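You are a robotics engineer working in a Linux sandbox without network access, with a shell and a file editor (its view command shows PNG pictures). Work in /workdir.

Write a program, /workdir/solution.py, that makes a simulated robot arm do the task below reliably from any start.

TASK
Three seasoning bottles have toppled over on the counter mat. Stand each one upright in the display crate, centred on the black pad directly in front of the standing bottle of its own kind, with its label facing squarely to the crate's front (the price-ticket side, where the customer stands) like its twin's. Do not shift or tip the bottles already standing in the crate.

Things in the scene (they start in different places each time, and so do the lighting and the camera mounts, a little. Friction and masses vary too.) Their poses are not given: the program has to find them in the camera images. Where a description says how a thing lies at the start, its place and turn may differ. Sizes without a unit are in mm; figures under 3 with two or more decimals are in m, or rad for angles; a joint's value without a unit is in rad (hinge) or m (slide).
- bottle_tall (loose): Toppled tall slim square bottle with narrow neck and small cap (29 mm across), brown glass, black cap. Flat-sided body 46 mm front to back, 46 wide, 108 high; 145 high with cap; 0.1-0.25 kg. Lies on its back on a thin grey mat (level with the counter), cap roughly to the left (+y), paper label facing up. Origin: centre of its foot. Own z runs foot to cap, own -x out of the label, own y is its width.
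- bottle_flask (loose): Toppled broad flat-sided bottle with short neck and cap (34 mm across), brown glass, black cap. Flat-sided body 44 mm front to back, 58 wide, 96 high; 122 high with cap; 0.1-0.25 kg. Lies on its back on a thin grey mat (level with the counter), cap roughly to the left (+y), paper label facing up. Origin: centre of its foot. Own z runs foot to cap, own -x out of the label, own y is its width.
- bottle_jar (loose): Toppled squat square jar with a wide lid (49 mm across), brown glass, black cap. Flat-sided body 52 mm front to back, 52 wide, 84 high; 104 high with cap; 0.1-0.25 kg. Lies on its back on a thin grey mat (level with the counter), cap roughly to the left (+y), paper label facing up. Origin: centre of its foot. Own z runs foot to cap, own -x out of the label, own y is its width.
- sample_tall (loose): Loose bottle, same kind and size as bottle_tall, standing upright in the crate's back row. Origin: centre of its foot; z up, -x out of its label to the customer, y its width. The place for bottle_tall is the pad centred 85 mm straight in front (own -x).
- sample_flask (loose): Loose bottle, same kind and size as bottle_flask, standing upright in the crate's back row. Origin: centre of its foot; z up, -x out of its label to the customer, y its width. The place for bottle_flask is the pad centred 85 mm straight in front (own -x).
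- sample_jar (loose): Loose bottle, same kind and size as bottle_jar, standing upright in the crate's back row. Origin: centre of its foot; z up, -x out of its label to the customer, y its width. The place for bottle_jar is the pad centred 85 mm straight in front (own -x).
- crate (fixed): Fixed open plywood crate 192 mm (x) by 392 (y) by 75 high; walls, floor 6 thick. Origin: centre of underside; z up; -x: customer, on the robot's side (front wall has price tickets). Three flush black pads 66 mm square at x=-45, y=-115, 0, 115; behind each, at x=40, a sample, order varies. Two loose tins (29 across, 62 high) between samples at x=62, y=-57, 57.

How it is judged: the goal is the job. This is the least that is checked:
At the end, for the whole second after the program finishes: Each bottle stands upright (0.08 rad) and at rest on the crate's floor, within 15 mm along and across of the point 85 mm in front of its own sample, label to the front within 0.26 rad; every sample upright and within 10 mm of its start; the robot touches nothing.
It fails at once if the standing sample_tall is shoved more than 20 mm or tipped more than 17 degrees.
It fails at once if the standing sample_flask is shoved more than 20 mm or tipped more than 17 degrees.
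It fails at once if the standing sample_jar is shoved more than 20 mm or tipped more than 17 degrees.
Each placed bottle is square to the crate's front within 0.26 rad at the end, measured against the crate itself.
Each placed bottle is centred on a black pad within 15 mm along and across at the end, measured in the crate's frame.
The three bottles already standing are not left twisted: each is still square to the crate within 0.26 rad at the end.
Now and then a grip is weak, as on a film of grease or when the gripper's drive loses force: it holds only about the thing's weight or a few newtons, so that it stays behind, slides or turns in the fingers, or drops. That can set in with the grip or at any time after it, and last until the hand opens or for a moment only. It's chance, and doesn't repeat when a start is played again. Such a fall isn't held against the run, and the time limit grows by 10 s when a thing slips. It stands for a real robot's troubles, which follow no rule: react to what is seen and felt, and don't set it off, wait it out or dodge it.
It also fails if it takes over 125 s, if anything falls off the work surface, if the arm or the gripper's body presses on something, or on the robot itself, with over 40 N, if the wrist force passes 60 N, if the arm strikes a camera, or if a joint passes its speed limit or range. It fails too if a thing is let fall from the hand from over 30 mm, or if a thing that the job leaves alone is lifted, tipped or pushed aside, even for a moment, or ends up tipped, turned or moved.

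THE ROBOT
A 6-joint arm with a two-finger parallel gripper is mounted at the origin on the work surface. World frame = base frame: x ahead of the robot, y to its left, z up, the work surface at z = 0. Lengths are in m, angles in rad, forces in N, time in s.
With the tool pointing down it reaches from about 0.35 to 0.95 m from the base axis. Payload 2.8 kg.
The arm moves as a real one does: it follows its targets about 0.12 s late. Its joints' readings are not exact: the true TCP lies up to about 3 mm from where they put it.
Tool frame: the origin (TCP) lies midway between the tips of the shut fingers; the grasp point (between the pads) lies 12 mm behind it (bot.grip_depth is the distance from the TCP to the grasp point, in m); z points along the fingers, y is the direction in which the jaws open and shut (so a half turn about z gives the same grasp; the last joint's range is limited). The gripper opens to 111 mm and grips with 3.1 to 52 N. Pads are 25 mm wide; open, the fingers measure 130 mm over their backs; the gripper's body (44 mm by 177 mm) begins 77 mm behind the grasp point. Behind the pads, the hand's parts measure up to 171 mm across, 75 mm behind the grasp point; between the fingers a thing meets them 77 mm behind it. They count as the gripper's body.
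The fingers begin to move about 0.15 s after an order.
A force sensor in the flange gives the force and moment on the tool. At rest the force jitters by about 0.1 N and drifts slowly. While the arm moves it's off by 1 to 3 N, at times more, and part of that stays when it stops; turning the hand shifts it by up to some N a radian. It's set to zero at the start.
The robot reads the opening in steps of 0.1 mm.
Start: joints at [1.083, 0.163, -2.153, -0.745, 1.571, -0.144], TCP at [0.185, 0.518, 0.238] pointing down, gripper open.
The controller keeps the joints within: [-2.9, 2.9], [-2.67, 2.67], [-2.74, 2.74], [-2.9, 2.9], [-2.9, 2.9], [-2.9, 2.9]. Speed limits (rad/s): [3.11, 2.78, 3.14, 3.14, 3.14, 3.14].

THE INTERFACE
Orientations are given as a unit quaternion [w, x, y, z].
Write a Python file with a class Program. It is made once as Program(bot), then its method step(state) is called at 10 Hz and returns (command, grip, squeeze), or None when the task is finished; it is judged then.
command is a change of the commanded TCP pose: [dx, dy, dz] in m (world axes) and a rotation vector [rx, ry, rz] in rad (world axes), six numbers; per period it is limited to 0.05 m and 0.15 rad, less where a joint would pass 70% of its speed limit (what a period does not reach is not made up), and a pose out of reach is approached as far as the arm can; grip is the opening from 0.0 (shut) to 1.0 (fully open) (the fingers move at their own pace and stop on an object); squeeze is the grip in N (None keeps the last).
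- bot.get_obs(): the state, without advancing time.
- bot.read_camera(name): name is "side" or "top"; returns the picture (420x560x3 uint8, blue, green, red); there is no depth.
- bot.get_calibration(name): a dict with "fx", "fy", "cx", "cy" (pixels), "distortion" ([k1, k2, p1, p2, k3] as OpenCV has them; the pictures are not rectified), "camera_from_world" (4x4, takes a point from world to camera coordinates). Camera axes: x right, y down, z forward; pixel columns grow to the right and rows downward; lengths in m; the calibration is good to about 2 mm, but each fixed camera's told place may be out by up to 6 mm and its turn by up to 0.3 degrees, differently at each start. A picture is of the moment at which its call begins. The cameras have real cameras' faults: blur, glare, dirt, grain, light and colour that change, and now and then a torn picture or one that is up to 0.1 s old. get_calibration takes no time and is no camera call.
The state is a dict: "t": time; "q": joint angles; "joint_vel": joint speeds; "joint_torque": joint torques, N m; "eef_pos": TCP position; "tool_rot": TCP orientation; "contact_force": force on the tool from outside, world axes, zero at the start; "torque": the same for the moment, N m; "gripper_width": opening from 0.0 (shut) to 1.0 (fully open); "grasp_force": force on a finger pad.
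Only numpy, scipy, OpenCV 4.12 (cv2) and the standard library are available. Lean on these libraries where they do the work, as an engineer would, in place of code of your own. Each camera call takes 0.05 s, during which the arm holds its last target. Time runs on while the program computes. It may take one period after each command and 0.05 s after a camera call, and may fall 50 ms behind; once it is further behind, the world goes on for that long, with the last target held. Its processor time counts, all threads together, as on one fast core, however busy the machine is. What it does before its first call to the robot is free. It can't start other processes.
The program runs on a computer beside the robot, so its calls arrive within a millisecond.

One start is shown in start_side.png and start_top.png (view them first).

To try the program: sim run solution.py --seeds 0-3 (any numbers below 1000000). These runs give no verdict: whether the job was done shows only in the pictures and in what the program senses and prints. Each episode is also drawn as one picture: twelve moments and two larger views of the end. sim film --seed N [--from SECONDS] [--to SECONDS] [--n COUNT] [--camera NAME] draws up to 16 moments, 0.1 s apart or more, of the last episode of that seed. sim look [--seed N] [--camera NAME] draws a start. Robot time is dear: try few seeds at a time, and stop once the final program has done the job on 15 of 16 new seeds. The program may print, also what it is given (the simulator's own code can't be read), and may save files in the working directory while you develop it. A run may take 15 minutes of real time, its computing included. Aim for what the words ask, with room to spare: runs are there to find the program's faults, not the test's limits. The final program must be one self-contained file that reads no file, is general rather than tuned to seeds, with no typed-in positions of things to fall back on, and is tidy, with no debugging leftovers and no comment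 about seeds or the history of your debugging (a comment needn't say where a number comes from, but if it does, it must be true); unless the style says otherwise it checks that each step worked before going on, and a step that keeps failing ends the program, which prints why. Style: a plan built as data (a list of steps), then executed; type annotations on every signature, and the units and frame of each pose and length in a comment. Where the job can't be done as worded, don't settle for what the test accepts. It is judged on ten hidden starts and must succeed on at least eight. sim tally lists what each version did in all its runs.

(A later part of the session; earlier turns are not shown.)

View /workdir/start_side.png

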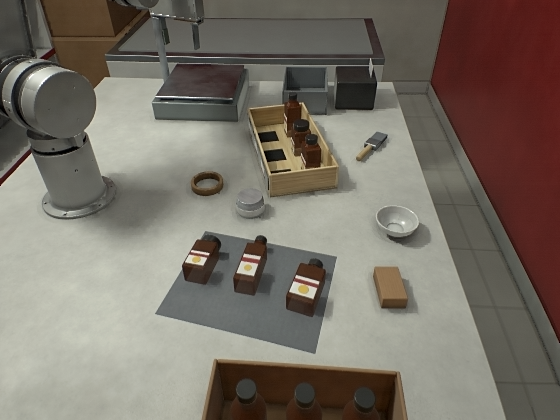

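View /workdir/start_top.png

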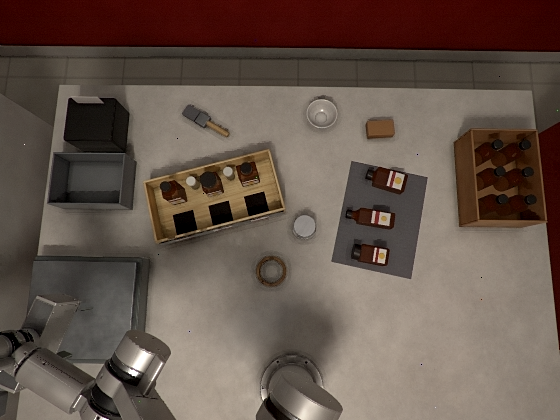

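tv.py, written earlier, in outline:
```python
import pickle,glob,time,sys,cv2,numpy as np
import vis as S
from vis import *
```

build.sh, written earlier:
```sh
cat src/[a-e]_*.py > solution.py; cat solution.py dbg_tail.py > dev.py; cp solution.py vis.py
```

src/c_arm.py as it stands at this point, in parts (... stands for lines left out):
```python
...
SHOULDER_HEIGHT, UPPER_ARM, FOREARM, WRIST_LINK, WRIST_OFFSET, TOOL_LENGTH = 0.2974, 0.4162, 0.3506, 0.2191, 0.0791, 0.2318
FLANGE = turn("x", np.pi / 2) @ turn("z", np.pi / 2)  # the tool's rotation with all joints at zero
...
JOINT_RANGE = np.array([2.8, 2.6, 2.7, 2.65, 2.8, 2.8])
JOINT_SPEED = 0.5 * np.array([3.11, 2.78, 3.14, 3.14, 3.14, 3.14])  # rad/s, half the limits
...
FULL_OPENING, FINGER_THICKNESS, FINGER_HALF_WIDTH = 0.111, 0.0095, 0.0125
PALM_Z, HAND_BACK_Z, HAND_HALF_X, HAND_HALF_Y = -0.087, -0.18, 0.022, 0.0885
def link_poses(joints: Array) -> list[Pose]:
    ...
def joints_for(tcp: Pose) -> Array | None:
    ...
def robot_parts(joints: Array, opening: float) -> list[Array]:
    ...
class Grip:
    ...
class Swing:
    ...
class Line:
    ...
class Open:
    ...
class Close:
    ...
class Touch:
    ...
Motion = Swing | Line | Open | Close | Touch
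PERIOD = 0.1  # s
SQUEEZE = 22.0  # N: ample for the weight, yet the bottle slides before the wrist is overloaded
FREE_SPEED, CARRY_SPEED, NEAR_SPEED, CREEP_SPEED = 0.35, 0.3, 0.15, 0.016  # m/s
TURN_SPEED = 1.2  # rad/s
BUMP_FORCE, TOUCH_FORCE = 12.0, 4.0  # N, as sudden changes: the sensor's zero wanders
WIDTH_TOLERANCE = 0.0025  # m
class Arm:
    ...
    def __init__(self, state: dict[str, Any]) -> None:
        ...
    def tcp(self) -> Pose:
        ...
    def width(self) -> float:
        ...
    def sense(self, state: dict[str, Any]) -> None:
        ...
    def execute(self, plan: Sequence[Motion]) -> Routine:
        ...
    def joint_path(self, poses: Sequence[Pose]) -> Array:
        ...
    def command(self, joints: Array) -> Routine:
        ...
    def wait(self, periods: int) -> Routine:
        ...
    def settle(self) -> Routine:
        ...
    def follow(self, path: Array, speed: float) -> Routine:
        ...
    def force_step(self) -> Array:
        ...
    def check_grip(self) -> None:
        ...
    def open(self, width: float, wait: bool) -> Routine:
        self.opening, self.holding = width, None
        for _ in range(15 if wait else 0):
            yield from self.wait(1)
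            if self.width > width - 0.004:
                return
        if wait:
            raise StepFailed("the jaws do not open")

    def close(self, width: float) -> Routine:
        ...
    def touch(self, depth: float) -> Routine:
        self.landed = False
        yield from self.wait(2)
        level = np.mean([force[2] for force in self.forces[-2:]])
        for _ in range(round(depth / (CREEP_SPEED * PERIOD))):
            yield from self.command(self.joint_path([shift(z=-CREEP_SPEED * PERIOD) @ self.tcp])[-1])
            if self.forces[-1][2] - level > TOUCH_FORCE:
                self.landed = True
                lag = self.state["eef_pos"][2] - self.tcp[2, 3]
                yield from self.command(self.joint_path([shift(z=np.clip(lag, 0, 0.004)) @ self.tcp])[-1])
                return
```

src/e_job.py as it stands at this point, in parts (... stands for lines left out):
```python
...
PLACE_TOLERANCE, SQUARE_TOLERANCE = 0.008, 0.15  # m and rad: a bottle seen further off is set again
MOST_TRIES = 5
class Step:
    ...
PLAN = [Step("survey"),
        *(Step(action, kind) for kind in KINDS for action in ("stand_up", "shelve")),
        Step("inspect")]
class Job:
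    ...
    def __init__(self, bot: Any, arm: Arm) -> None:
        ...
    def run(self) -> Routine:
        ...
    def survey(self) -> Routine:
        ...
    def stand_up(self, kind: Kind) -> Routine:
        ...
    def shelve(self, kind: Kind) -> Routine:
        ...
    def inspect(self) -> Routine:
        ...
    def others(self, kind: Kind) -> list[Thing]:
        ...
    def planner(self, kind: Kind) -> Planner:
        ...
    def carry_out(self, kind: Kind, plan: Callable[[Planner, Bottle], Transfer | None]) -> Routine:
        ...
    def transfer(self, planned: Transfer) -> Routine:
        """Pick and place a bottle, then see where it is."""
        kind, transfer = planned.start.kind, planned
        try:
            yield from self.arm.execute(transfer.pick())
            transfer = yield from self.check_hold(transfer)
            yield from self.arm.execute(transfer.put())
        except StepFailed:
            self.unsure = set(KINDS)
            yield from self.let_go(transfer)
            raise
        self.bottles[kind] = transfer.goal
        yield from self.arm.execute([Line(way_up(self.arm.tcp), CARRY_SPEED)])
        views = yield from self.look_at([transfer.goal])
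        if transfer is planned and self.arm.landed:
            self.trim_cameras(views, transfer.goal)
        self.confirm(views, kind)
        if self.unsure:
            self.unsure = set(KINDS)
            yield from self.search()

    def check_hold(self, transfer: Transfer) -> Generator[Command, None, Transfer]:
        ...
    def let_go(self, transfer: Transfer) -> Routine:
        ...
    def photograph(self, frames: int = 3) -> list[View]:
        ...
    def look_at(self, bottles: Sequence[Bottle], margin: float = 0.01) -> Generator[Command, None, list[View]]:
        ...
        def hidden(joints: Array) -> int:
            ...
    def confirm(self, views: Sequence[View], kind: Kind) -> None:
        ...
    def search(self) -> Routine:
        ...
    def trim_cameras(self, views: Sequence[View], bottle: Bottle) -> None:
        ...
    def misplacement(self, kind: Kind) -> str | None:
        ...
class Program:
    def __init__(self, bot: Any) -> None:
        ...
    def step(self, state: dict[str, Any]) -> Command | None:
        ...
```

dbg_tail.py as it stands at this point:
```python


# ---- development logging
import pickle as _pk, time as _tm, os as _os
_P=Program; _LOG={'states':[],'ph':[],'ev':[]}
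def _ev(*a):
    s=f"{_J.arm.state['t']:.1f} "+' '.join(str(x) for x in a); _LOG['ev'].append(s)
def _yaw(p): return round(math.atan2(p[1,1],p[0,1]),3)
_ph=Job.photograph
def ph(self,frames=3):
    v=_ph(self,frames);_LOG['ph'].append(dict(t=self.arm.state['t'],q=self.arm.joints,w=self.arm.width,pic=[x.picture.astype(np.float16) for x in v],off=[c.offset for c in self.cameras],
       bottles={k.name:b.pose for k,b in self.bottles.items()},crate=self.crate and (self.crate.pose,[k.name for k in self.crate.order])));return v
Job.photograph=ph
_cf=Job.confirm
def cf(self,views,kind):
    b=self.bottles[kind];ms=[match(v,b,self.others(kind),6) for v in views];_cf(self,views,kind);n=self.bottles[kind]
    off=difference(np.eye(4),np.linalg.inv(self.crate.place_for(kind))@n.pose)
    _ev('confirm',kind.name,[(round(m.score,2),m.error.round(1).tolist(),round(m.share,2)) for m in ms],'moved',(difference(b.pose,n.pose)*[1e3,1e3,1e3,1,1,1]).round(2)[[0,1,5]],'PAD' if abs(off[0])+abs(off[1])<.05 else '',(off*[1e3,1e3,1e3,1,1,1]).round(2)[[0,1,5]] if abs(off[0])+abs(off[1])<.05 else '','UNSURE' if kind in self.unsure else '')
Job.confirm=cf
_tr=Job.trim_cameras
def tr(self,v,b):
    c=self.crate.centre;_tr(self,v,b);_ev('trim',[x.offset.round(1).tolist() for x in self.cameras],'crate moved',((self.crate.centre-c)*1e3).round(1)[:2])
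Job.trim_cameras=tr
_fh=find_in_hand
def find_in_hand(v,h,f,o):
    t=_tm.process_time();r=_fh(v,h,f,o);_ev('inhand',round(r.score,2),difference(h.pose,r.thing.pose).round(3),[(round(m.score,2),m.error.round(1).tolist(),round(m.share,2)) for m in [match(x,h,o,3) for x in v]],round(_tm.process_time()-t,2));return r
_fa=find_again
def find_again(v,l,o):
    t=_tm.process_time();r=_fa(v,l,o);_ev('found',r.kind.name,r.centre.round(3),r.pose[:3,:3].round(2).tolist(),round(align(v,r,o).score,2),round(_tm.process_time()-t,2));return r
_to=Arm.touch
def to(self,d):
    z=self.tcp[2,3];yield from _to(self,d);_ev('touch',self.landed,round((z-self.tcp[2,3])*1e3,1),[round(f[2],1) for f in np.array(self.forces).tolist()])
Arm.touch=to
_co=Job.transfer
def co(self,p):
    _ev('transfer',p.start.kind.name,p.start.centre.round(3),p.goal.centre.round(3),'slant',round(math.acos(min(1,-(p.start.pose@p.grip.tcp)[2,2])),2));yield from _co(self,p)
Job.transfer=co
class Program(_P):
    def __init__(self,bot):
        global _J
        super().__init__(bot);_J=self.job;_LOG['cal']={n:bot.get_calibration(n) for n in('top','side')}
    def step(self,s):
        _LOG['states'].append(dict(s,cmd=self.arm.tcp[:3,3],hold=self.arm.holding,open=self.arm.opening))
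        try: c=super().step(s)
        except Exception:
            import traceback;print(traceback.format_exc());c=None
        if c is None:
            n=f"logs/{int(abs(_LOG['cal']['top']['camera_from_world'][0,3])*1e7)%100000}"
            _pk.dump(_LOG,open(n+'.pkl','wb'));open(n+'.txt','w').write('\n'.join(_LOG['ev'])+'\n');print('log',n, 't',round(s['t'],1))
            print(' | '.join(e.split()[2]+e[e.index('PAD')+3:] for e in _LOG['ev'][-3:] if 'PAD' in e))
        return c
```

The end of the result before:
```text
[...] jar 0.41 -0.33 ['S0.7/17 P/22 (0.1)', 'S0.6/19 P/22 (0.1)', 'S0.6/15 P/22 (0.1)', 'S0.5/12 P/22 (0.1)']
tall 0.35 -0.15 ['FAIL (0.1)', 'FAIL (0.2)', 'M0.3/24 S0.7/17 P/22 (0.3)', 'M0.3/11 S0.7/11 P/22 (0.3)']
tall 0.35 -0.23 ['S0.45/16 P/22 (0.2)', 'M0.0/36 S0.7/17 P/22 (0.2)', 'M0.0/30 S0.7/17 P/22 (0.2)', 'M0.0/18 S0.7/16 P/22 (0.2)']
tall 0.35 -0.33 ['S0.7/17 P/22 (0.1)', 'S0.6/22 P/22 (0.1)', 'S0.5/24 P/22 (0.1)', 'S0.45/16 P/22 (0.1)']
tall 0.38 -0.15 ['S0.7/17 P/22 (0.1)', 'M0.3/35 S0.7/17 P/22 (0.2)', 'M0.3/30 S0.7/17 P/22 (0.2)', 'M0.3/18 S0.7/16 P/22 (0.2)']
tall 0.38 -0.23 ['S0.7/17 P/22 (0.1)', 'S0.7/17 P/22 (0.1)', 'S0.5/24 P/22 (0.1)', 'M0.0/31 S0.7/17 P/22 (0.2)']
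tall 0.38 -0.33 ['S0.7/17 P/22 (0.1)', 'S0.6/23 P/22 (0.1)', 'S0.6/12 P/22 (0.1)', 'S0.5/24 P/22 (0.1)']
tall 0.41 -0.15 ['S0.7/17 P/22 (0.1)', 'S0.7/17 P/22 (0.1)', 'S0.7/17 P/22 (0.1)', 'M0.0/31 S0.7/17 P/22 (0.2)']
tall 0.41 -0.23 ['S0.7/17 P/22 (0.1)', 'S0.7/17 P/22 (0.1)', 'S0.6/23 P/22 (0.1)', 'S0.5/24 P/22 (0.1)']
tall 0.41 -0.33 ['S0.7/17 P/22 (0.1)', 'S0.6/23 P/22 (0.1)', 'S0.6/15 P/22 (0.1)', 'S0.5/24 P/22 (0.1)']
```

```bash
cd /workdir; sim run dev.py --seeds 0-1; tail -n 50 logs/*.txt
```

```text
seed 0: stopped at 16.97 s: the force at the wrist passed 60 N (16.97 s, 1.93 s of it while the program computed)
  peaks (forces smoothed over 0.04 s; joint_speed as a share of its limit): {'wrist_N': 60.02, 'joint_speed': 0.49}
  printed:
    12.7 s, stand_up jar: the hand has bumped into something
seed 1: stopped at 16.07 s: the force at the wrist passed 60 N (16.07 s, 1.33 s of it while the program computed)
  peaks (forces smoothed over 0.04 s; joint_speed as a share of its limit): {'wrist_N': 62.26, 'joint_speed': 0.5}
  printed:
    11.7 s, stand_up jar: the hand has bumped into something
seed 0 drawn, picture: /workdir/pics/film_23_0.png
seed 1 drawn, picture: /workdir/pics/film_23_1.png
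2 run
tail: cannot open 'logs/*.txt' for reading: No such file or directory
```

```bash
cd /workdir; sim film --seed 0 --from 8 --to 17 --n 16 --camera side
```

View /workdir/pics/film_23_0.png

```text
picture: /workdir/pics/part_0_0.png
```

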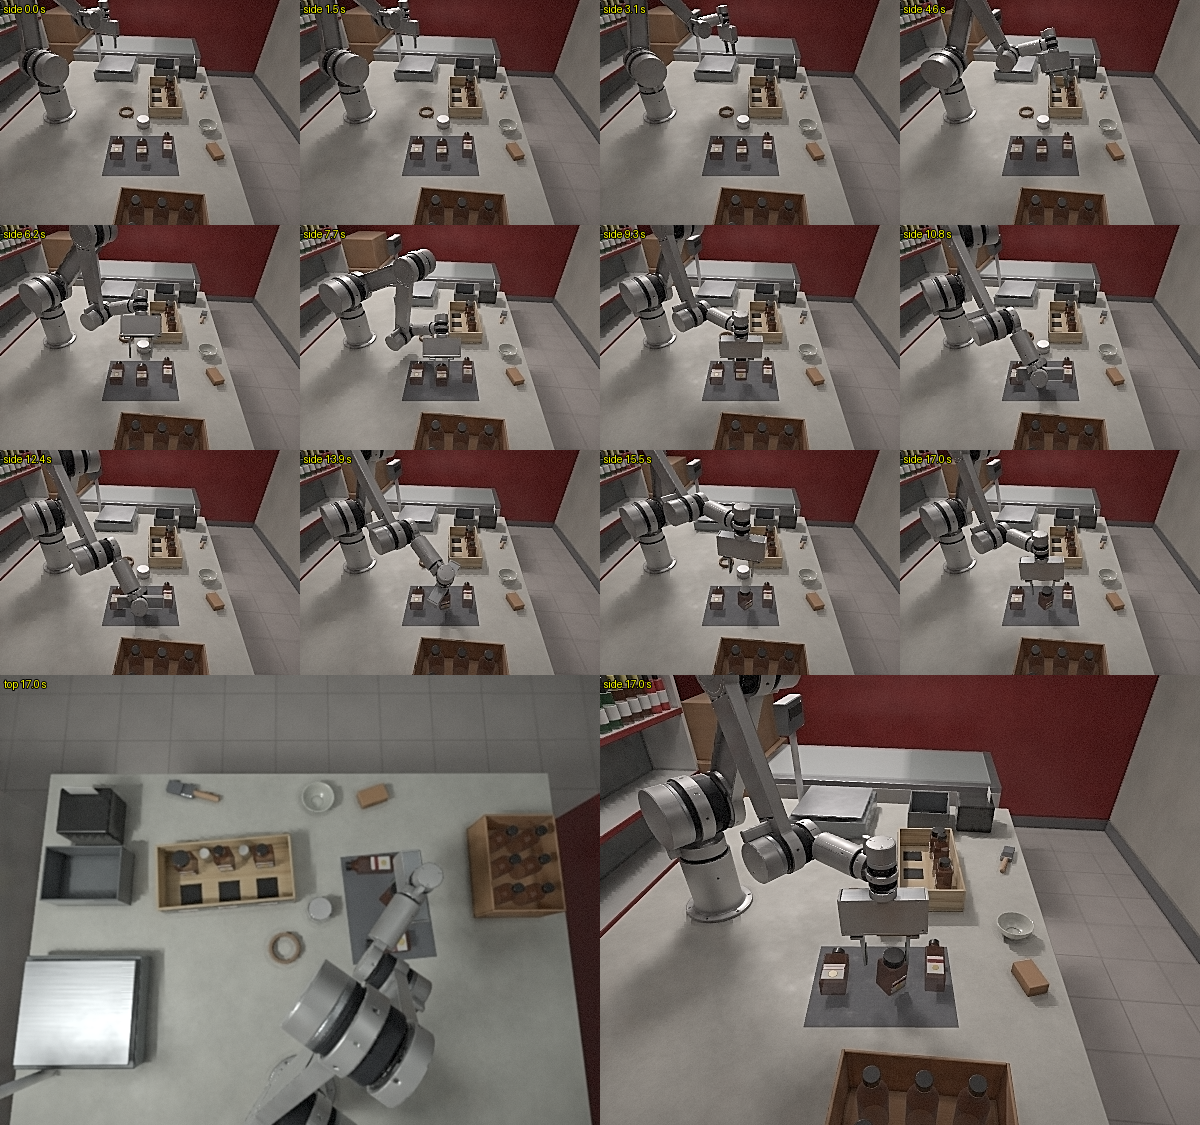

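View /workdir/pics/part_0_0.png

```bash
cd /workdir; cp dev.py dev1.py; cat >> dev1.py <<'E'
_Q=Program
class Program(_Q):
    def step(self,s):
        if s['t']>13.2: self.commands=iter(())
        return super().step(s)
E
sim run dev1.py --seeds 0; cat logs/*.txt; cat > sl.py <<'E'
import pickle,sys,numpy as np
L=pickle.load(open(f'logs/{sys.argv[1]}.pkl','rb'))
for s in L['states']:
    if float(sys.argv[2])<=s['t']<=float(sys.argv[3]):print(f"{s['t']:.2f}",(s['eef_pos']*1e3).round(1),round(s['cmd'][2]*1e3,1),s['contact_force'].round(1),s['torque'].round(2),round(s['gripper_width']*111,1),round(s['grasp_force'],1))
E
python3 sl.py $(basename logs/*.txt .txt) 6.5 14
```

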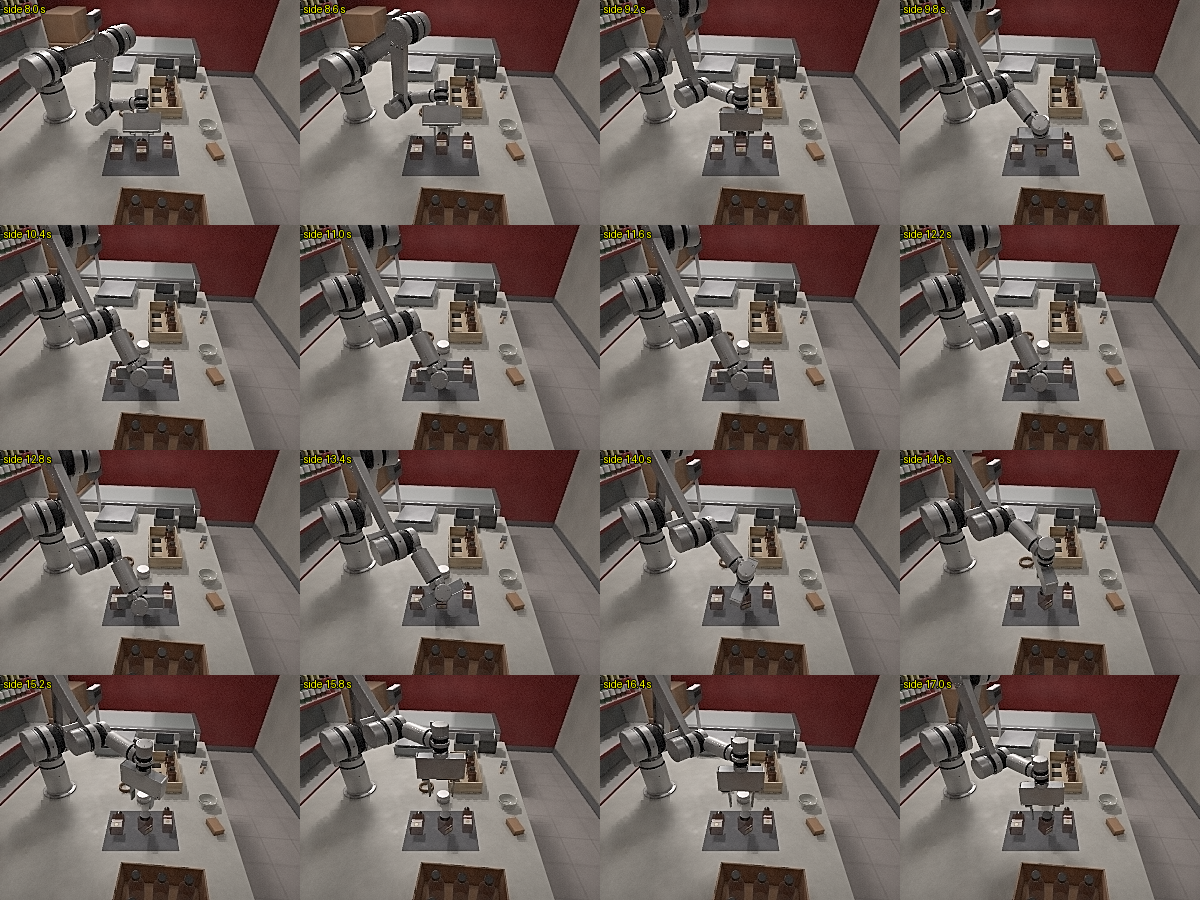

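```text
seed 0: ran (14.52 s, 1.52 s of it while the program computed)
  peaks (forces smoothed over 0.04 s; joint_speed as a share of its limit): {'wrist_N': 25.86, 'joint_speed': 0.49}
  printed:
    12.3 s, stand_up jar: the hand has bumped into something
    log logs/68003 t 13.2
seed 0 drawn, picture: /workdir/pics/film_24_0.png
1 run
0.1 transfer jar [ 0.521 -0.268  0.026] [ 0.521 -0.268  0.042] slant 0.7
10.0 inhand 0.67 [ 0.  0.  0. -0.  0. -0.] [(0.67, [0.3, -0.7], 0.81), (0.0, [0.0, 0.0], 0.0)] 0.07
11.6 touch True 8.0 [-7.7, -7.7, -8.0, -7.9, -8.4, -8.4, 18.1, 17.4]
12.3 transfer jar [ 0.521 -0.268  0.042] [0.554 0.329 0.048] slant 0.0
6.53 [ 518.3 -265.6   41.2] 29.0 [ -0.1 -15.8   4.9] [-0.06 -0.04 -0.15] 84.0 0.0
6.62 [ 517.7 -265.3   28. ] 21.7 [ -0.4 -14.7   5.4] [-0.03 -0.03 -0.16] 84.0 0.0
6.72 [ 517.8 -265.4   19.6] 19.2 [  0.7 -14.6   4.9] [-0.01 -0.02 -0.16] 84.0 0.0
6.83 [ 519.2 -265.9   17.6] 19.2 [ -0.1 -14.6   4.9] [-0.02 -0.01 -0.18] 84.0 0.0
6.92 [ 520.3 -266.4   18.5] 19.2 [ -0.4 -14.    5.6] [-0.04 -0.02 -0.17] 84.0 0.0
7.03 [ 520.7 -266.5   18.7] 19.2 [ -0.3 -14.6   5. ] [-0.04 -0.   -0.18] 84.0 0.0
7.12 [ 520.9 -266.6   18.8] 19.2 [ -0.7 -14.4   5.5] [-0.03 -0.   -0.19] 81.4 0.0
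7.22 [ 521.  -266.8   18.9] 19.2 [ -0.4 -14.2   5.4] [-0.03 -0.01 -0.17] 70.7 0.0
7.33 [ 521.1 -266.8   19. ] 19.2 [  0.  -14.3   5.2] [-0.03 -0.01 -0.17] 58.6 0.0
7.42 [ 521.1 -266.9   19. ] 19.2 [ -0.2 -14.6   5. ] [-0.07  0.   -0.18] 52.0 22.0
7.53 [ 521.1 -266.9   19. ] 19.2 [ -0.1 -14.7   5.2] [-0.07  0.01 -0.18] 52.0 22.0
7.62 [ 521.1 -266.9   19. ] 21.5 [ -0.3 -14.7   3.3] [ 0.11  0.02 -0.19] 52.0 22.0
7.72 [ 522.3 -267.3   21.7] 28.5 [ -0.5 -14.    1.6] [ 0.26  0.04 -0.18] 52.0 22.0
7.83 [ 523.9 -267.9   29.4] 40.0 [  0.2 -14.8   2.8] [ 0.19 -0.01 -0.17] 52.0 22.0
7.92 [ 523.3 -267.7   40.2] 51.5 [ -0.1 -14.4   2.8] [ 0.2   0.03 -0.18] 52.0 22.0
8.03 [ 524.2 -268.1   53.7] 58.4 [  0.2 -14.4   3.5] [ 0.14 -0.01 -0.16] 52.0 22.0
8.12 [ 524.2 -268.1   62.3] 60.7 [ -0.2 -14.5   4.4] [ 0.13  0.   -0.16] 52.0 22.0
8.22 [ 522.8 -268.4   63.8] 60.5 [ -0.6 -14.8   4.9] [ 0.09  0.02 -0.2 ] 52.0 22.0
8.32 [ 521.4 -267.2   58.9] 60.0 [  0.1 -16.1   4.3] [ 0.14 -0.01 -0.17] 52.0 22.0
8.43 [ 520.9 -266.4   54.2] 59.3 [  0.1 -15.    3.2] [ 0.12 -0.   -0.17] 52.0 22.0
8.53 [ 521.5 -266.4   53.3] 58.9 [ -0.2 -14.9   1.7] [ 0.01 -0.   -0.17] 52.0 22.0
8.62 [ 521.9 -266.7   55.4] 58.7 [  0.2 -16.9   1.1] [-0.15 -0.02 -0.15] 52.0 22.0
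8.72 [ 519.  -265.1   55.9] 58.5 [  0.7 -15.8   1.1] [-0.22  0.01 -0.16] 52.0 22.0
8.82 [ 518.2 -264.1   56.1] 58.4 [  0.3 -15.7  -1.3] [-0.35 -0.01 -0.15] 52.0 22.0
8.93 [ 518.  -263.4   56. ] 58.2 [  0.2 -16.3  -0.6] [-0.48 -0.03 -0.15] 52.0 22.0
9.03 [ 517.7 -262.6   55.8] 58.2 [ -0.2 -16.8  -2.1] [-0.62  0.01 -0.15] 52.0 22.0
9.12 [ 517.6 -261.9   55.8] 58.3 [  0.5 -15.7  -2.4] [-0.7  -0.03 -0.13] 52.0 22.0
9.22 [ 517.4 -261.2   55.9] 58.5 [ -0.6 -15.9  -4.1] [-0.81 -0.01 -0.11] 52.0 22.0
9.32 [ 517.3 -260.7   56.7] 58.7 [  0.6 -14.7  -5.5] [-0.91 -0.03 -0.11] 52.0 22.0
9.43 [ 518.6 -261.3   60.8] 58.9 [ -0.5 -15.   -4.9] [-1.01 -0.   -0.11] 52.0 22.0
9.53 [ 519.1 -261.3   62.6] 59.1 [  0.2 -14.3  -6.5] [-1.07 -0.03 -0.11] 52.0 22.0
9.62 [ 518.8 -260.9   62.5] 59.8 [  1.1 -13.6  -6.8] [-1.14 -0.03 -0.1 ] 52.0 22.0
9.72 [ 518.4 -260.6   62. ] 60.5 [  0.3 -13.9  -8.2] [-1.22 -0.04 -0.1 ] 52.0 22.0
9.82 [ 517.8 -260.2   61.3] 60.7 [  0.6 -13.2  -7.7] [-1.22 -0.04 -0.09] 52.0 22.0
9.93 [ 517.6 -259.8   61.2] 60.7 [ -0.1 -13.1  -7.3] [-1.22 -0.02 -0.07] 52.0 22.0
10.03 [ 518.6 -260.    62.1] 60.7 [ -0.9 -12.6  -8.6] [-1.23 -0.   -0.06] 52.0 22.0
10.22 [ 520.  -260.9   62.4] 60.7 [ -0.1 -12.4  -7.8] [-1.22 -0.03 -0.09] 52.0 22.0
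10.32 [ 520.1 -260.9   61.6] 59.2 [  0.1 -12.6  -7.3] [-1.21 -0.03 -0.09] 52.0 22.0
10.43 [ 519.7 -260.4   60. ] 56.1 [  0.3 -12.4  -7.4] [-1.2  -0.04 -0.09] 52.0 22.0
10.53 [ 519.  -259.7   57.2] 53.1 [ -0.9 -12.3  -8.1] [-1.21  0.   -0.04] 52.0 22.0
10.62 [ 519.8 -260.5   54.2] 51.6 [  0.2 -12.9  -7.3] [-1.23 -0.04 -0.09] 52.0 22.0
10.72 [ 520.3 -261.    52.3] 51.6 [ -0.1 -12.9  -7.3] [-1.22 -0.03 -0.09] 52.0 22.0
10.82 [ 520.6 -261.4   52.1] 51.6 [ -0.4 -12.9  -7. ] [-1.2  -0.03 -0.08] 52.0 22.0
10.93 [ 520.9 -261.7   52.1] 50.0 [ -0.5 -12.5  -7.7] [-1.21 -0.01 -0.07] 52.0 22.0
11.03 [ 521.5 -262.3   51.9] 48.4 [ -0.  -12.6  -7.7] [-1.22 -0.03 -0.09] 52.0 22.0
11.12 [ 521.9 -262.4   50.5] 46.8 [ -0.5 -13.   -8. ] [-1.22 -0.02 -0.08] 52.0 22.0
11.22 [ 522.  -262.5   48.5] 45.2 [ -0.1 -13.1  -7.9] [-1.24 -0.03 -0.1 ] 52.0 22.0
11.32 [ 521.3 -261.8   46.3] 43.6 [ -1.1 -13.1  -8.4] [-1.25  0.   -0.07] 52.0 22.0
11.43 [ 520.9 -261.4   44.4] 42.0 [ -0.1 -13.   -8.4] [-1.22 -0.01 -0.09] 52.0 22.0
11.53 [ 521.2 -261.5   43.6] 40.4 [ -7.7 -13.8  18.1] [2.45 1.49 0.91] 52.0 22.0
11.62 [ 521.3 -261.6   43.3] 43.6 [ -9.2 -12.8  17.4] [2.36 1.7  1.15] 52.0 22.0
11.72 [ 521.3 -261.6   43.3] 43.6 [ -9.2 -12.8  17.6] [2.4  1.71 1.18] 52.0 22.0
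11.82 [ 521.2 -261.5   43.1] 43.6 [  0.6 -13.1  -5.5] [-0.98 -0.03 -0.11] 54.6 0.0
11.93 [ 521.2 -261.4   43.1] 43.6 [  0.4 -12.6  -6.3] [-0.98 -0.02 -0.1 ] 65.3 0.0
12.03 [ 521.2 -261.4   43.1] 43.6 [  0.4 -12.7  -6.8] [-0.99 -0.01 -0.1 ] 77.4 0.0
12.12 [ 521.2 -261.5   43.1] 43.6 [  0.7 -12.8  -6.6] [-0.99 -0.02 -0.1 ] 83.1 0.0
12.22 [ 521.2 -261.4   43.1] 48.2 [  0.4 -12.4  -6.7] [-0.99 -0.01 -0.1 ] 83.8 0.0
12.32 [ 520.5 -260.8   44.1] 43.2 [ -0.4 -11.7  -6.3] [-0.96  0.01 -0.07] 84.0 0.0
12.43 [ 520.4 -260.2   44. ] 43.9 [ -0.2 -12.4  -6.8] [-0.99  0.01 -0.08] 84.0 0.0
12.53 [ 519.9 -259.2   43.1] 46.0 [  0.3 -12.4  -6.7] [-1.   -0.02 -0.1 ] 84.0 0.0
12.62 [ 520.  -259.2   44.1] 49.5 [  0.1 -12.6  -7. ] [-1.01 -0.01 -0.09] 84.0 0.0
12.72 [ 520.2 -259.5   47.3] 53.8 [  1.1 -12.7  -6. ] [-0.97 -0.05 -0.11] 84.0 0.0
12.82 [ 520.7 -259.8   51.9] 58.3 [  2.3 -12.9  -5.8] [-0.95 -0.09 -0.15] 84.0 0.0
12.93 [ 521.2 -260.2   56.8] 62.9 [  3.5 -12.8  -5.9] [-0.91 -0.12 -0.16] 84.0 0.0
13.03 [ 521.5 -260.5   61.5] 67.6 [  3.5 -12.7  -4.9] [-0.86 -0.11 -0.14] 84.0 0.0
13.12 [ 521.8 -260.9   66.1] 72.5 [  3.9 -11.6  -3.7] [-0.83 -0.15 -0.17] 84.0 0.0
13.22 [ 522.  -261.3   70.9] 77.5 [  4.5 -11.4  -4.2] [-0.82 -0.13 -0.14] 84.0 0.1
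```

```bash
cd /workdir; python3 - <<'E'
import pickle
L=pickle.load(open('logs/68003.pkl','rb'))
for s in L['states'][::8]:print(round(s['t'],1),s['q'].round(2))
def rep(a,b):
    global s
    assert a in s,a
    s=s.replace(a,b)
s=open('src/c_arm.py').read()
rep("""            if self.width > width - 0.004:
                return""","""            if self.width > width - 0.004:
                self.forces = self.forces[-1:]  # the load that the jaws let go of is no bump
                return""")
rep("np.clip(lag, 0, 0.004)","np.clip(lag, 0, 0.004) + 0.0003")
open('src/c_arm.py','w').write(s)
s=open('src/e_job.py').read()
rep("""            yield from self.arm.execute(transfer.put())
""","""            yield from self.arm.execute(transfer.put())
            self.bottles[kind] = transfer.goal
            yield from self.arm.execute([Line(way_up(self.arm.tcp), CARRY_SPEED)])
""")
rep("""        self.bottles[kind] = transfer.goal
        yield from self.arm.execute([Line(way_up(self.arm.tcp), CARRY_SPEED)])
        views""","        views")
open('src/e_job.py','w').write(s)
s=open('dbg_tail.py').read()
rep("        if c is None:\n","""        if c is not None and len(_LOG['states'])%10==0:
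            n=f"logs/{int(abs(_LOG['cal']['top']['camera_from_world'][0,3])*1e7)%100000}"
            if len(_LOG['states'])==10: print('log',n)
            open(n+'.txt','w').write('\\n'.join(_LOG['ev'])+'\\n')
        if c is None:
""");rep("print('log',n, 't',round(s['t'],1))","")
open('dbg_tail.py','w').write(s)
E
sh build.sh; sim run dev.py --seeds 0-1; tail -n 50 logs/*.txt
```

```text
0.0 [ 1.08  0.16 -2.15 -0.74  1.57 -0.14]
2.6 [ 0.86  0.22 -2.18 -0.89  1.48  0.03]
3.4 [ 0.46  0.33 -2.22 -1.15  1.31  0.34]
4.2 [ 0.05  0.44 -2.27 -1.41  1.14  0.64]
5.0 [-0.34  0.55 -2.32 -1.67  0.98  0.94]
5.8 [-0.38  0.78 -2.32 -1.89  0.96  0.97]
6.6 [-0.38  1.14 -2.21 -2.13  0.96  0.97]
7.4 [-0.38  1.17 -2.18 -2.15  0.96  0.97]
8.2 [-0.38  1.04 -2.24 -2.09  0.96  0.97]
9.0 [-0.62  0.65 -2.16 -1.2   1.6   0.85]
9.8 [-0.79  0.72 -1.65 -0.08  2.05  0.5 ]
10.7 [-0.8   0.75 -1.62 -0.05  2.07  0.48]
11.5 [-0.8   0.76 -1.62 -0.07  2.07  0.48]
12.3 [-0.8   0.76 -1.62 -0.07  2.07  0.48]
13.1 [-0.76  0.67 -1.72 -0.22  1.98 -0.06]
seed 0: ran (83.56 s, 3.16 s of it while the program computed)
  peaks (forces smoothed over 0.04 s; joint_speed as a share of its limit): {'wrist_N': 25.9, 'joint_speed': 0.49}
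  printed:
    log logs/68003
    37.1 s: the flask bottle has moved in the fingers
    All three bottles stand on their pads.
    jar [4.71 3.02 0.05]  | flask [0.11 3.67 0.03]  | tall [1.06 1.52 0.01] 
seed 1: ran (111.52 s, 4.52 s of it while the program computed)
  peaks (forces smoothed over 0.04 s; joint_speed as a share of its limit): {'wrist_N': 26.14, 'joint_speed': 0.5}
  printed:
    log logs/85652
    10.4 s: the jar bottle has moved in the fingers
    16.8 s, stand_up jar: the bottle has not stayed upright
    63.6 s: the flask bottle has moved in the fingers
    All three bottles stand on their pads.
    jar [ 2.52  0.36 -0.01]  | flask [-1.18 -0.05 -0.06]  | tall [-1.96  0.27 -0.03] 
seed 0 drawn, picture: /workdir/pics/film_26_0.png
seed 1 drawn, picture: /workdir/pics/film_26_1.png
2 run
==> logs/68003.txt <==
0.1 transfer jar [ 0.521 -0.268  0.026] [ 0.521 -0.268  0.042] slant 0.7
9.7 inhand 0.67 [ 0.  0.  0. -0.  0. -0.] [(0.67, [0.3, -0.7], 0.81), (0.0, [0.0, 0.0], 0.0)] 0.07
11.3 touch True 7.7 [-7.5, -6.6, -7.1, -7.9, -8.3, -8.4, 17.6, 16.8]
12.8 trim [[0.5, -1.1], [-0.8, 0.6]] crate moved [-0.7  1.9]
12.8 confirm jar [(0.84, [0.1, -0.2], 1.0), (0.65, [-0.2, 0.1], 1.0)] moved [ 0.12 -0.44  0.01]   
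12.8 transfer jar [ 0.521 -0.268  0.042] [0.554 0.331 0.048] slant 0.0
22.6 inhand 0.71 [ 0. -0.  0.  0.  0.  0.] [(0.0, [0.0, 0.0], 0.0), (0.71, [0.4, -1.4], 0.53)] 0.1
25.7 touch True 7.7 [-2.0, -1.9, -1.8, -1.9, -1.3, -0.9, 16.5, 24.0]
27.9 trim [[0.5, -1.1], [-0.8, 0.6]] crate moved [0. 0.]
27.9 confirm jar [(0.62, [-0.6, -1.1], 1.0), (0.48, [0.7, 0.0], 1.0)] moved [3.56 3.53 0.01] PAD [3.85 3.21 0.01] 
27.9 transfer flask [ 0.404 -0.261  0.022] [ 0.404 -0.26   0.048] slant 0.6
36.3 inhand 0.58 [ 0.    0.   -0.04  0.    0.    0.  ] [(0.59, [-0.9, 0.8], 0.9), (0.27, [-0.6, -0.0], 0.34)] 0.72
39.7 touch False 22.4 [-7.9, -7.6, -7.8, -8.0, -7.7, -7.6, -8.0, -7.1]
42.5 confirm flask [(0.54, [0.4, -0.2], 1.0), (0.67, [-0.0, -0.2], 1.0)] moved [0.06 0.02 0.  ]   
42.5 transfer flask [ 0.404 -0.26   0.048] [0.573 0.102 0.054] slant 0.0
50.8 inhand 0.91 [ 0.  0.  0.  0.  0. -0.] [(0.0, [0.0, 0.0], 0.0), (0.91, [-0.9, -0.3], 0.46)] 0.07
53.8 touch True 7.1 [-1.0, -0.8, -0.7, -1.5, -0.4, -1.6, 6.8, 18.1]
56.0 trim [[0.3, -1.2], [-1.0, 0.5]] crate moved [ 0.2 -0.7]
56.0 confirm flask [(0.61, [-0.4, -0.2], 1.0), (0.53, [-0.4, -0.3], 0.76)] moved [0.08 1.95 0.  ] PAD [0.14 2.66 0.  ] 
56.0 transfer tall [ 0.639 -0.222  0.023] [ 0.639 -0.221  0.054] slant 0.7
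63.1 inhand 0.67 [-0.  0. -0. -0. -0.  0.] [(0.67, [0.1, 0.8], 0.68), (0.0, [0.0, 0.0], 0.0)] 0.1
64.7 touch True 5.4 [-7.8, -7.4, -6.9, -6.7, -6.3, -7.0, 18.8, 16.7]
66.2 trim [[0.7, -1.3], [-0.7, 0.7]] crate moved [-0.8  1.2]
66.2 confirm tall [(0.57, [0.6, -0.2], 0.95), (0.69, [0.5, 0.3], 1.0)] moved [ 1.28 -1.16 -0.03]   
66.2 transfer tall [ 0.64  -0.222  0.054] [0.563 0.217 0.06 ] slant 0.0
75.2 inhand 0.87 [ 0.  0.  0.  0.  0. -0.] [(0.0, [0.0, 0.0], 0.0), (0.87, [-0.4, -1.3], 0.58)] 0.12
78.4 touch True 8.5 [-1.6, -1.1, -1.2, -1.3, -1.1, -1.2, 7.7, 17.0]
80.5 trim [[0.7, -1.3], [-0.7, 0.7]] crate moved [0. 0.]
80.5 confirm tall [(0.61, [-0.3, -0.2], 1.0), (0.48, [-0.3, -0.2], 0.6)] moved [0.79 1.22 0.  ] PAD [0.89 1.15 0.  ] 
81.7 confirm jar [(0.59, [0.0, -0.1], 1.0), (0.46, [-0.4, 0.6], 0.34)] moved [0.16 0.   0.04] PAD [4.71 3.02 0.05] 
81.7 confirm flask [(0.61, [-0.2, -0.0], 1.0), (0.56, [-0.9, -0.1], 0.76)] moved [-1.38  1.32  0.02] PAD [0.11 3.67 0.03] 
81.7 confirm tall [(0.62, [-0.1, -0.1], 1.0), (0.49, [-0.4, -0.1], 0.58)] moved [0.14 0.38 0.01] PAD [1.06 1.52 0.01] 

==> logs/85652.txt <==
0.1 transfer jar [ 0.5   -0.208  0.026] [ 0.5   -0.206  0.042] slant 0.6
9.8 inhand 0.69 [-0.002  0.006 -0.07   0.048  0.014  0.   ] [(0.72, [-3.0, 2.2], 0.84), (0.0, [0.0, 0.0], 0.0)] 0.52
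13.2 touch False 22.4 [0.6, 0.9, 1.1, 0.3, -0.2, -0.0, 0.1, 0.1]
14.5 confirm jar [(0.09, [-2.8, 4.4], 1.0), (0.11, [0.1, 2.0], 1.0)] moved [0. 0. 0.]   UNSURE
16.8 confirm jar [(0.01, [-6.0, -0.9], 1.0), (0.11, [-0.0, 1.9], 1.0)] moved [0. 0. 0.]   UNSURE
16.8 confirm flask [(0.91, [-2.0, 1.0], 1.0), (0.82, [0.6, 2.6], 1.0)] moved [-0.1  0.1 -0. ]   
16.8 confirm tall [(0.9, [-2.2, 1.3], 1.0), (0.88, [0.8, 2.4], 1.0)] moved [ 0.11 -0.18  0.  ]   
16.8 found jar [ 0.527 -0.306  0.026] [[0.0, -0.92, 0.39], [0.0, -0.39, -0.92], [1.0, 0.0, 0.0]] 0.77 0.77
16.8 transfer jar [ 0.527 -0.306  0.026] [ 0.517 -0.265  0.026] slant 0.0
25.9 inhand 0.52 [ 0.  0.  0. -0.  0.  0.] [(0.85, [-1.0, 3.0], 0.25), (0.53, [-0.5, 3.0], 0.78)] 0.12
28.0 touch True 8.1 [-1.4, -1.0, -1.0, -1.5, -0.3, -0.8, 11.4, 24.4]
30.1 trim [[-2.4, 1.2], [0.5, 2.1]] crate moved [ 0.8 -2.3]
30.1 confirm jar [(0.85, [-0.6, 0.3], 1.0), (0.66, [0.1, 0.6], 1.0)] moved [0.26 0.65 0.02]   
30.1 transfer jar [ 0.516 -0.265  0.026] [ 0.516 -0.264  0.042] slant 0.7
38.5 inhand 0.68 [ 0.  0. -0. -0.  0. -0.] [(0.73, [-1.4, 0.2], 0.76), (0.58, [-0.5, -0.2], 0.32)] 0.12
40.3 touch True 9.7 [0.1, -0.1, -0.4, 0.3, 3.6, 3.4, 3.8, 2.7]
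41.8 trim [[-2.4, 1.3], [0.3, 2.1]] crate moved [0.5 0.1]
41.8 confirm jar [(0.84, [0.0, 0.2], 0.97), (0.77, [-0.2, -0.1], 1.0)] moved [-0.59 -0.02  0.02]   
41.8 transfer jar [ 0.516 -0.264  0.042] [0.518 0.229 0.048] slant 0.0
49.5 inhand 0.63 [-0. -0.  0.  0.  0.  0.] [(0.0, [0.0, 0.0], 0.0), (0.63, [1.0, -0.9], 0.51)] 0.07
52.6 touch True 8.3 [-0.8, -1.0, -0.6, -1.2, -0.8, -0.7, 22.5, 24.6]
54.8 trim [[-2.4, 1.1], [0.6, 1.9]] crate moved [-0.8 -0.5]
54.8 confirm jar [(0.55, [-0.2, -0.4], 1.0), (0.6, [0.3, -0.4], 0.96)] moved [ 1.23  1.19 -0.01] PAD [ 2.43  0.89 -0.01] 
54.8 transfer flask [ 0.397 -0.267  0.022] [ 0.396 -0.264  0.048] slant 0.5
62.9 inhand 0.79 [ 0.    0.   -0.04  0.    0.   -0.  ] [(0.78, [-1.0, 1.2], 0.92), (0.0, [0.0, 0.0], 0.0)] 0.62
66.2 touch False 22.4 [-0.7, -0.8, -0.2, -0.4, -0.4, -1.1, -0.9, -0.2]
68.4 confirm flask [(0.63, [0.5, -0.1], 1.0), (0.78, [0.3, 0.2], 1.0)] moved [ 0.09 -0.98  0.06]   
68.4 transfer flask [ 0.396 -0.265  0.048] [0.478 0.337 0.054] slant 0.0
77.8 inhand 0.76 [-0.  0.  0.  0.  0.  0.] [(0.0, [0.0, 0.0], 0.0), (0.76, [0.1, -0.1], 0.49)] 0.11
80.8 touch True 7.0 [-1.1, -1.6, -1.4, -1.4, -1.9, -0.9, 7.9, 20.0]
83.0 trim [[-2.3, 1.2], [0.4, 1.9]] crate moved [0.4 0.4]
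83.0 confirm flask [(0.61, [0.1, 0.2], 1.0), (0.63, [-0.3, -0.0], 0.74)] moved [-0.6  -0.35 -0.06] PAD [-1.26 -0.39 -0.06] 
83.0 transfer tall [ 0.617 -0.211  0.023] [ 0.617 -0.21   0.054] slant 0.7
90.9 inhand 0.69 [-0. -0. -0. -0. -0.  0.] [(0.69, [-0.2, 1.0], 0.75), (0.0, [0.0, 0.0], 0.0)] 0.14
92.3 touch True 4.2 [-0.5, -0.4, -0.0, -0.4, -0.1, -0.9, 30.5, 23.3]
94.3 trim [[-2.2, 1.2], [0.5, 2.0]] crate moved [-0.   0.2]
94.3 confirm tall [(0.59, [0.2, 0.0], 0.82), (0.8, [0.0, 0.0], 1.0)] moved [ 0.07 -0.14  0.  ]   
94.3 transfer tall [ 0.617 -0.21   0.054] [0.557 0.121 0.06 ] slant 0.0
103.0 inhand 0.67 [ 0.  0.  0.  0.  0. -0.] [(0.0, [0.0, 0.0], 0.0), (0.67, [-0.2, -0.3], 0.56)] 0.14
106.2 touch True 8.4 [-2.2, -1.7, -1.0, -1.6, -1.1, -1.1, 9.8, 18.4]
108.3 trim [[-2.2, 1.4], [0.3, 2.0]] crate moved [0.5 0.1]
108.3 confirm tall [(0.59, [0.1, 0.3], 1.0), (0.54, [-0.3, -0.0], 0.82)] moved [-1.01 -0.27 -0.02] PAD [-1.57  0.22 -0.02] 
109.8 confirm jar [(0.6, [0.3, -0.1], 1.0), (0.63, [0.1, -0.0], 0.65)] moved [ 0.59 -0.94  0.  ] PAD [ 2.52  0.36 -0.01] 
109.8 confirm flask [(0.62, [0.1, -0.0], 1.0), (0.67, [0.0, -0.0], 0.76)] moved [ 0.1  -0.41  0.  ] PAD [-1.18 -0.05 -0.06] 
109.8 confirm tall [(0.69, [0.0, 0.1], 1.0), (0.53, [0.0, -0.0], 0.82)] moved [-0.39 -0.09 -0.01] PAD [-1.96  0.27 -0.03]
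```

```bash
cd /workdir; cat > lv.py <<'E'
from tv import *
KN={k.name:k for k in KINDS}
def load(n):
    L=pickle.load(open(f'logs/{n}.pkl','rb'));out=[]
    for p in L['ph']:
        V=[]
        for nm,pic,off in zip(('top','side'),p['pic'],p['off']):
            v=View.__new__(View);v.camera=Camera(nm,L['cal'][nm]);v.camera.offset=off;v.picture=pic.astype(np.float32);v.edges=edge_field(v.picture);v.clear=np.ones((420,560),np.uint8)
            for part in robot_parts(p['q'],p['w']):fill(v.clear,v.camera.project(part),0)
            V.append(v)
        out.append((p['t'],V,{KN[k]:Bottle(KN[k],x) for k,x in p['bottles'].items()},p['crate'] and Crate(p['crate'][0],tuple(KN[k] for k in p['crate'][1])),p))
    return out
def tile(v,c,things,r=32,f=5):
    px=v.camera.project(c).round().astype(int);box=np.s_[px[1]-r:px[1]+r,px[0]-r:px[0]+r]
    a=cv2.resize(np.clip(v.picture[box],0,255).astype(np.uint8),None,fx=f,fy=f,interpolation=2)
    b=np.full_like(a,100)
    for o,ps in scene_patches(things,v.camera.position):
        for p,col in ps: fill(b,(v.camera.project(p)-(px-r)+.5)*f-.5,col)
    return np.vstack([a,b])
if __name__=='__main__':
    D=load(sys.argv[1]);print([round(d[0],1) for d in D]);rows=[]
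    for cam in(0,1):
        r=[]
        for i,k in((2,0),(6,1),(10,2),(13,0),(13,1),(13,2)):
            t,V,B,c,_=D[i];r.append(tile(V[cam],B[KINDS[k]].centre+(0,0,.01),[c,*B.values()]))
        rows.append(np.hstack(r))
    cv2.imwrite('o.png',np.vstack(rows))
E
python3 lv.py 68003
```

View /workdir/o.png

```text
[0.1, 9.7, 12.8, 22.6, 27.9, 36.3, 42.5, 50.8, 56.0, 63.1, 66.2, 75.2, 80.5, 81.7]
```

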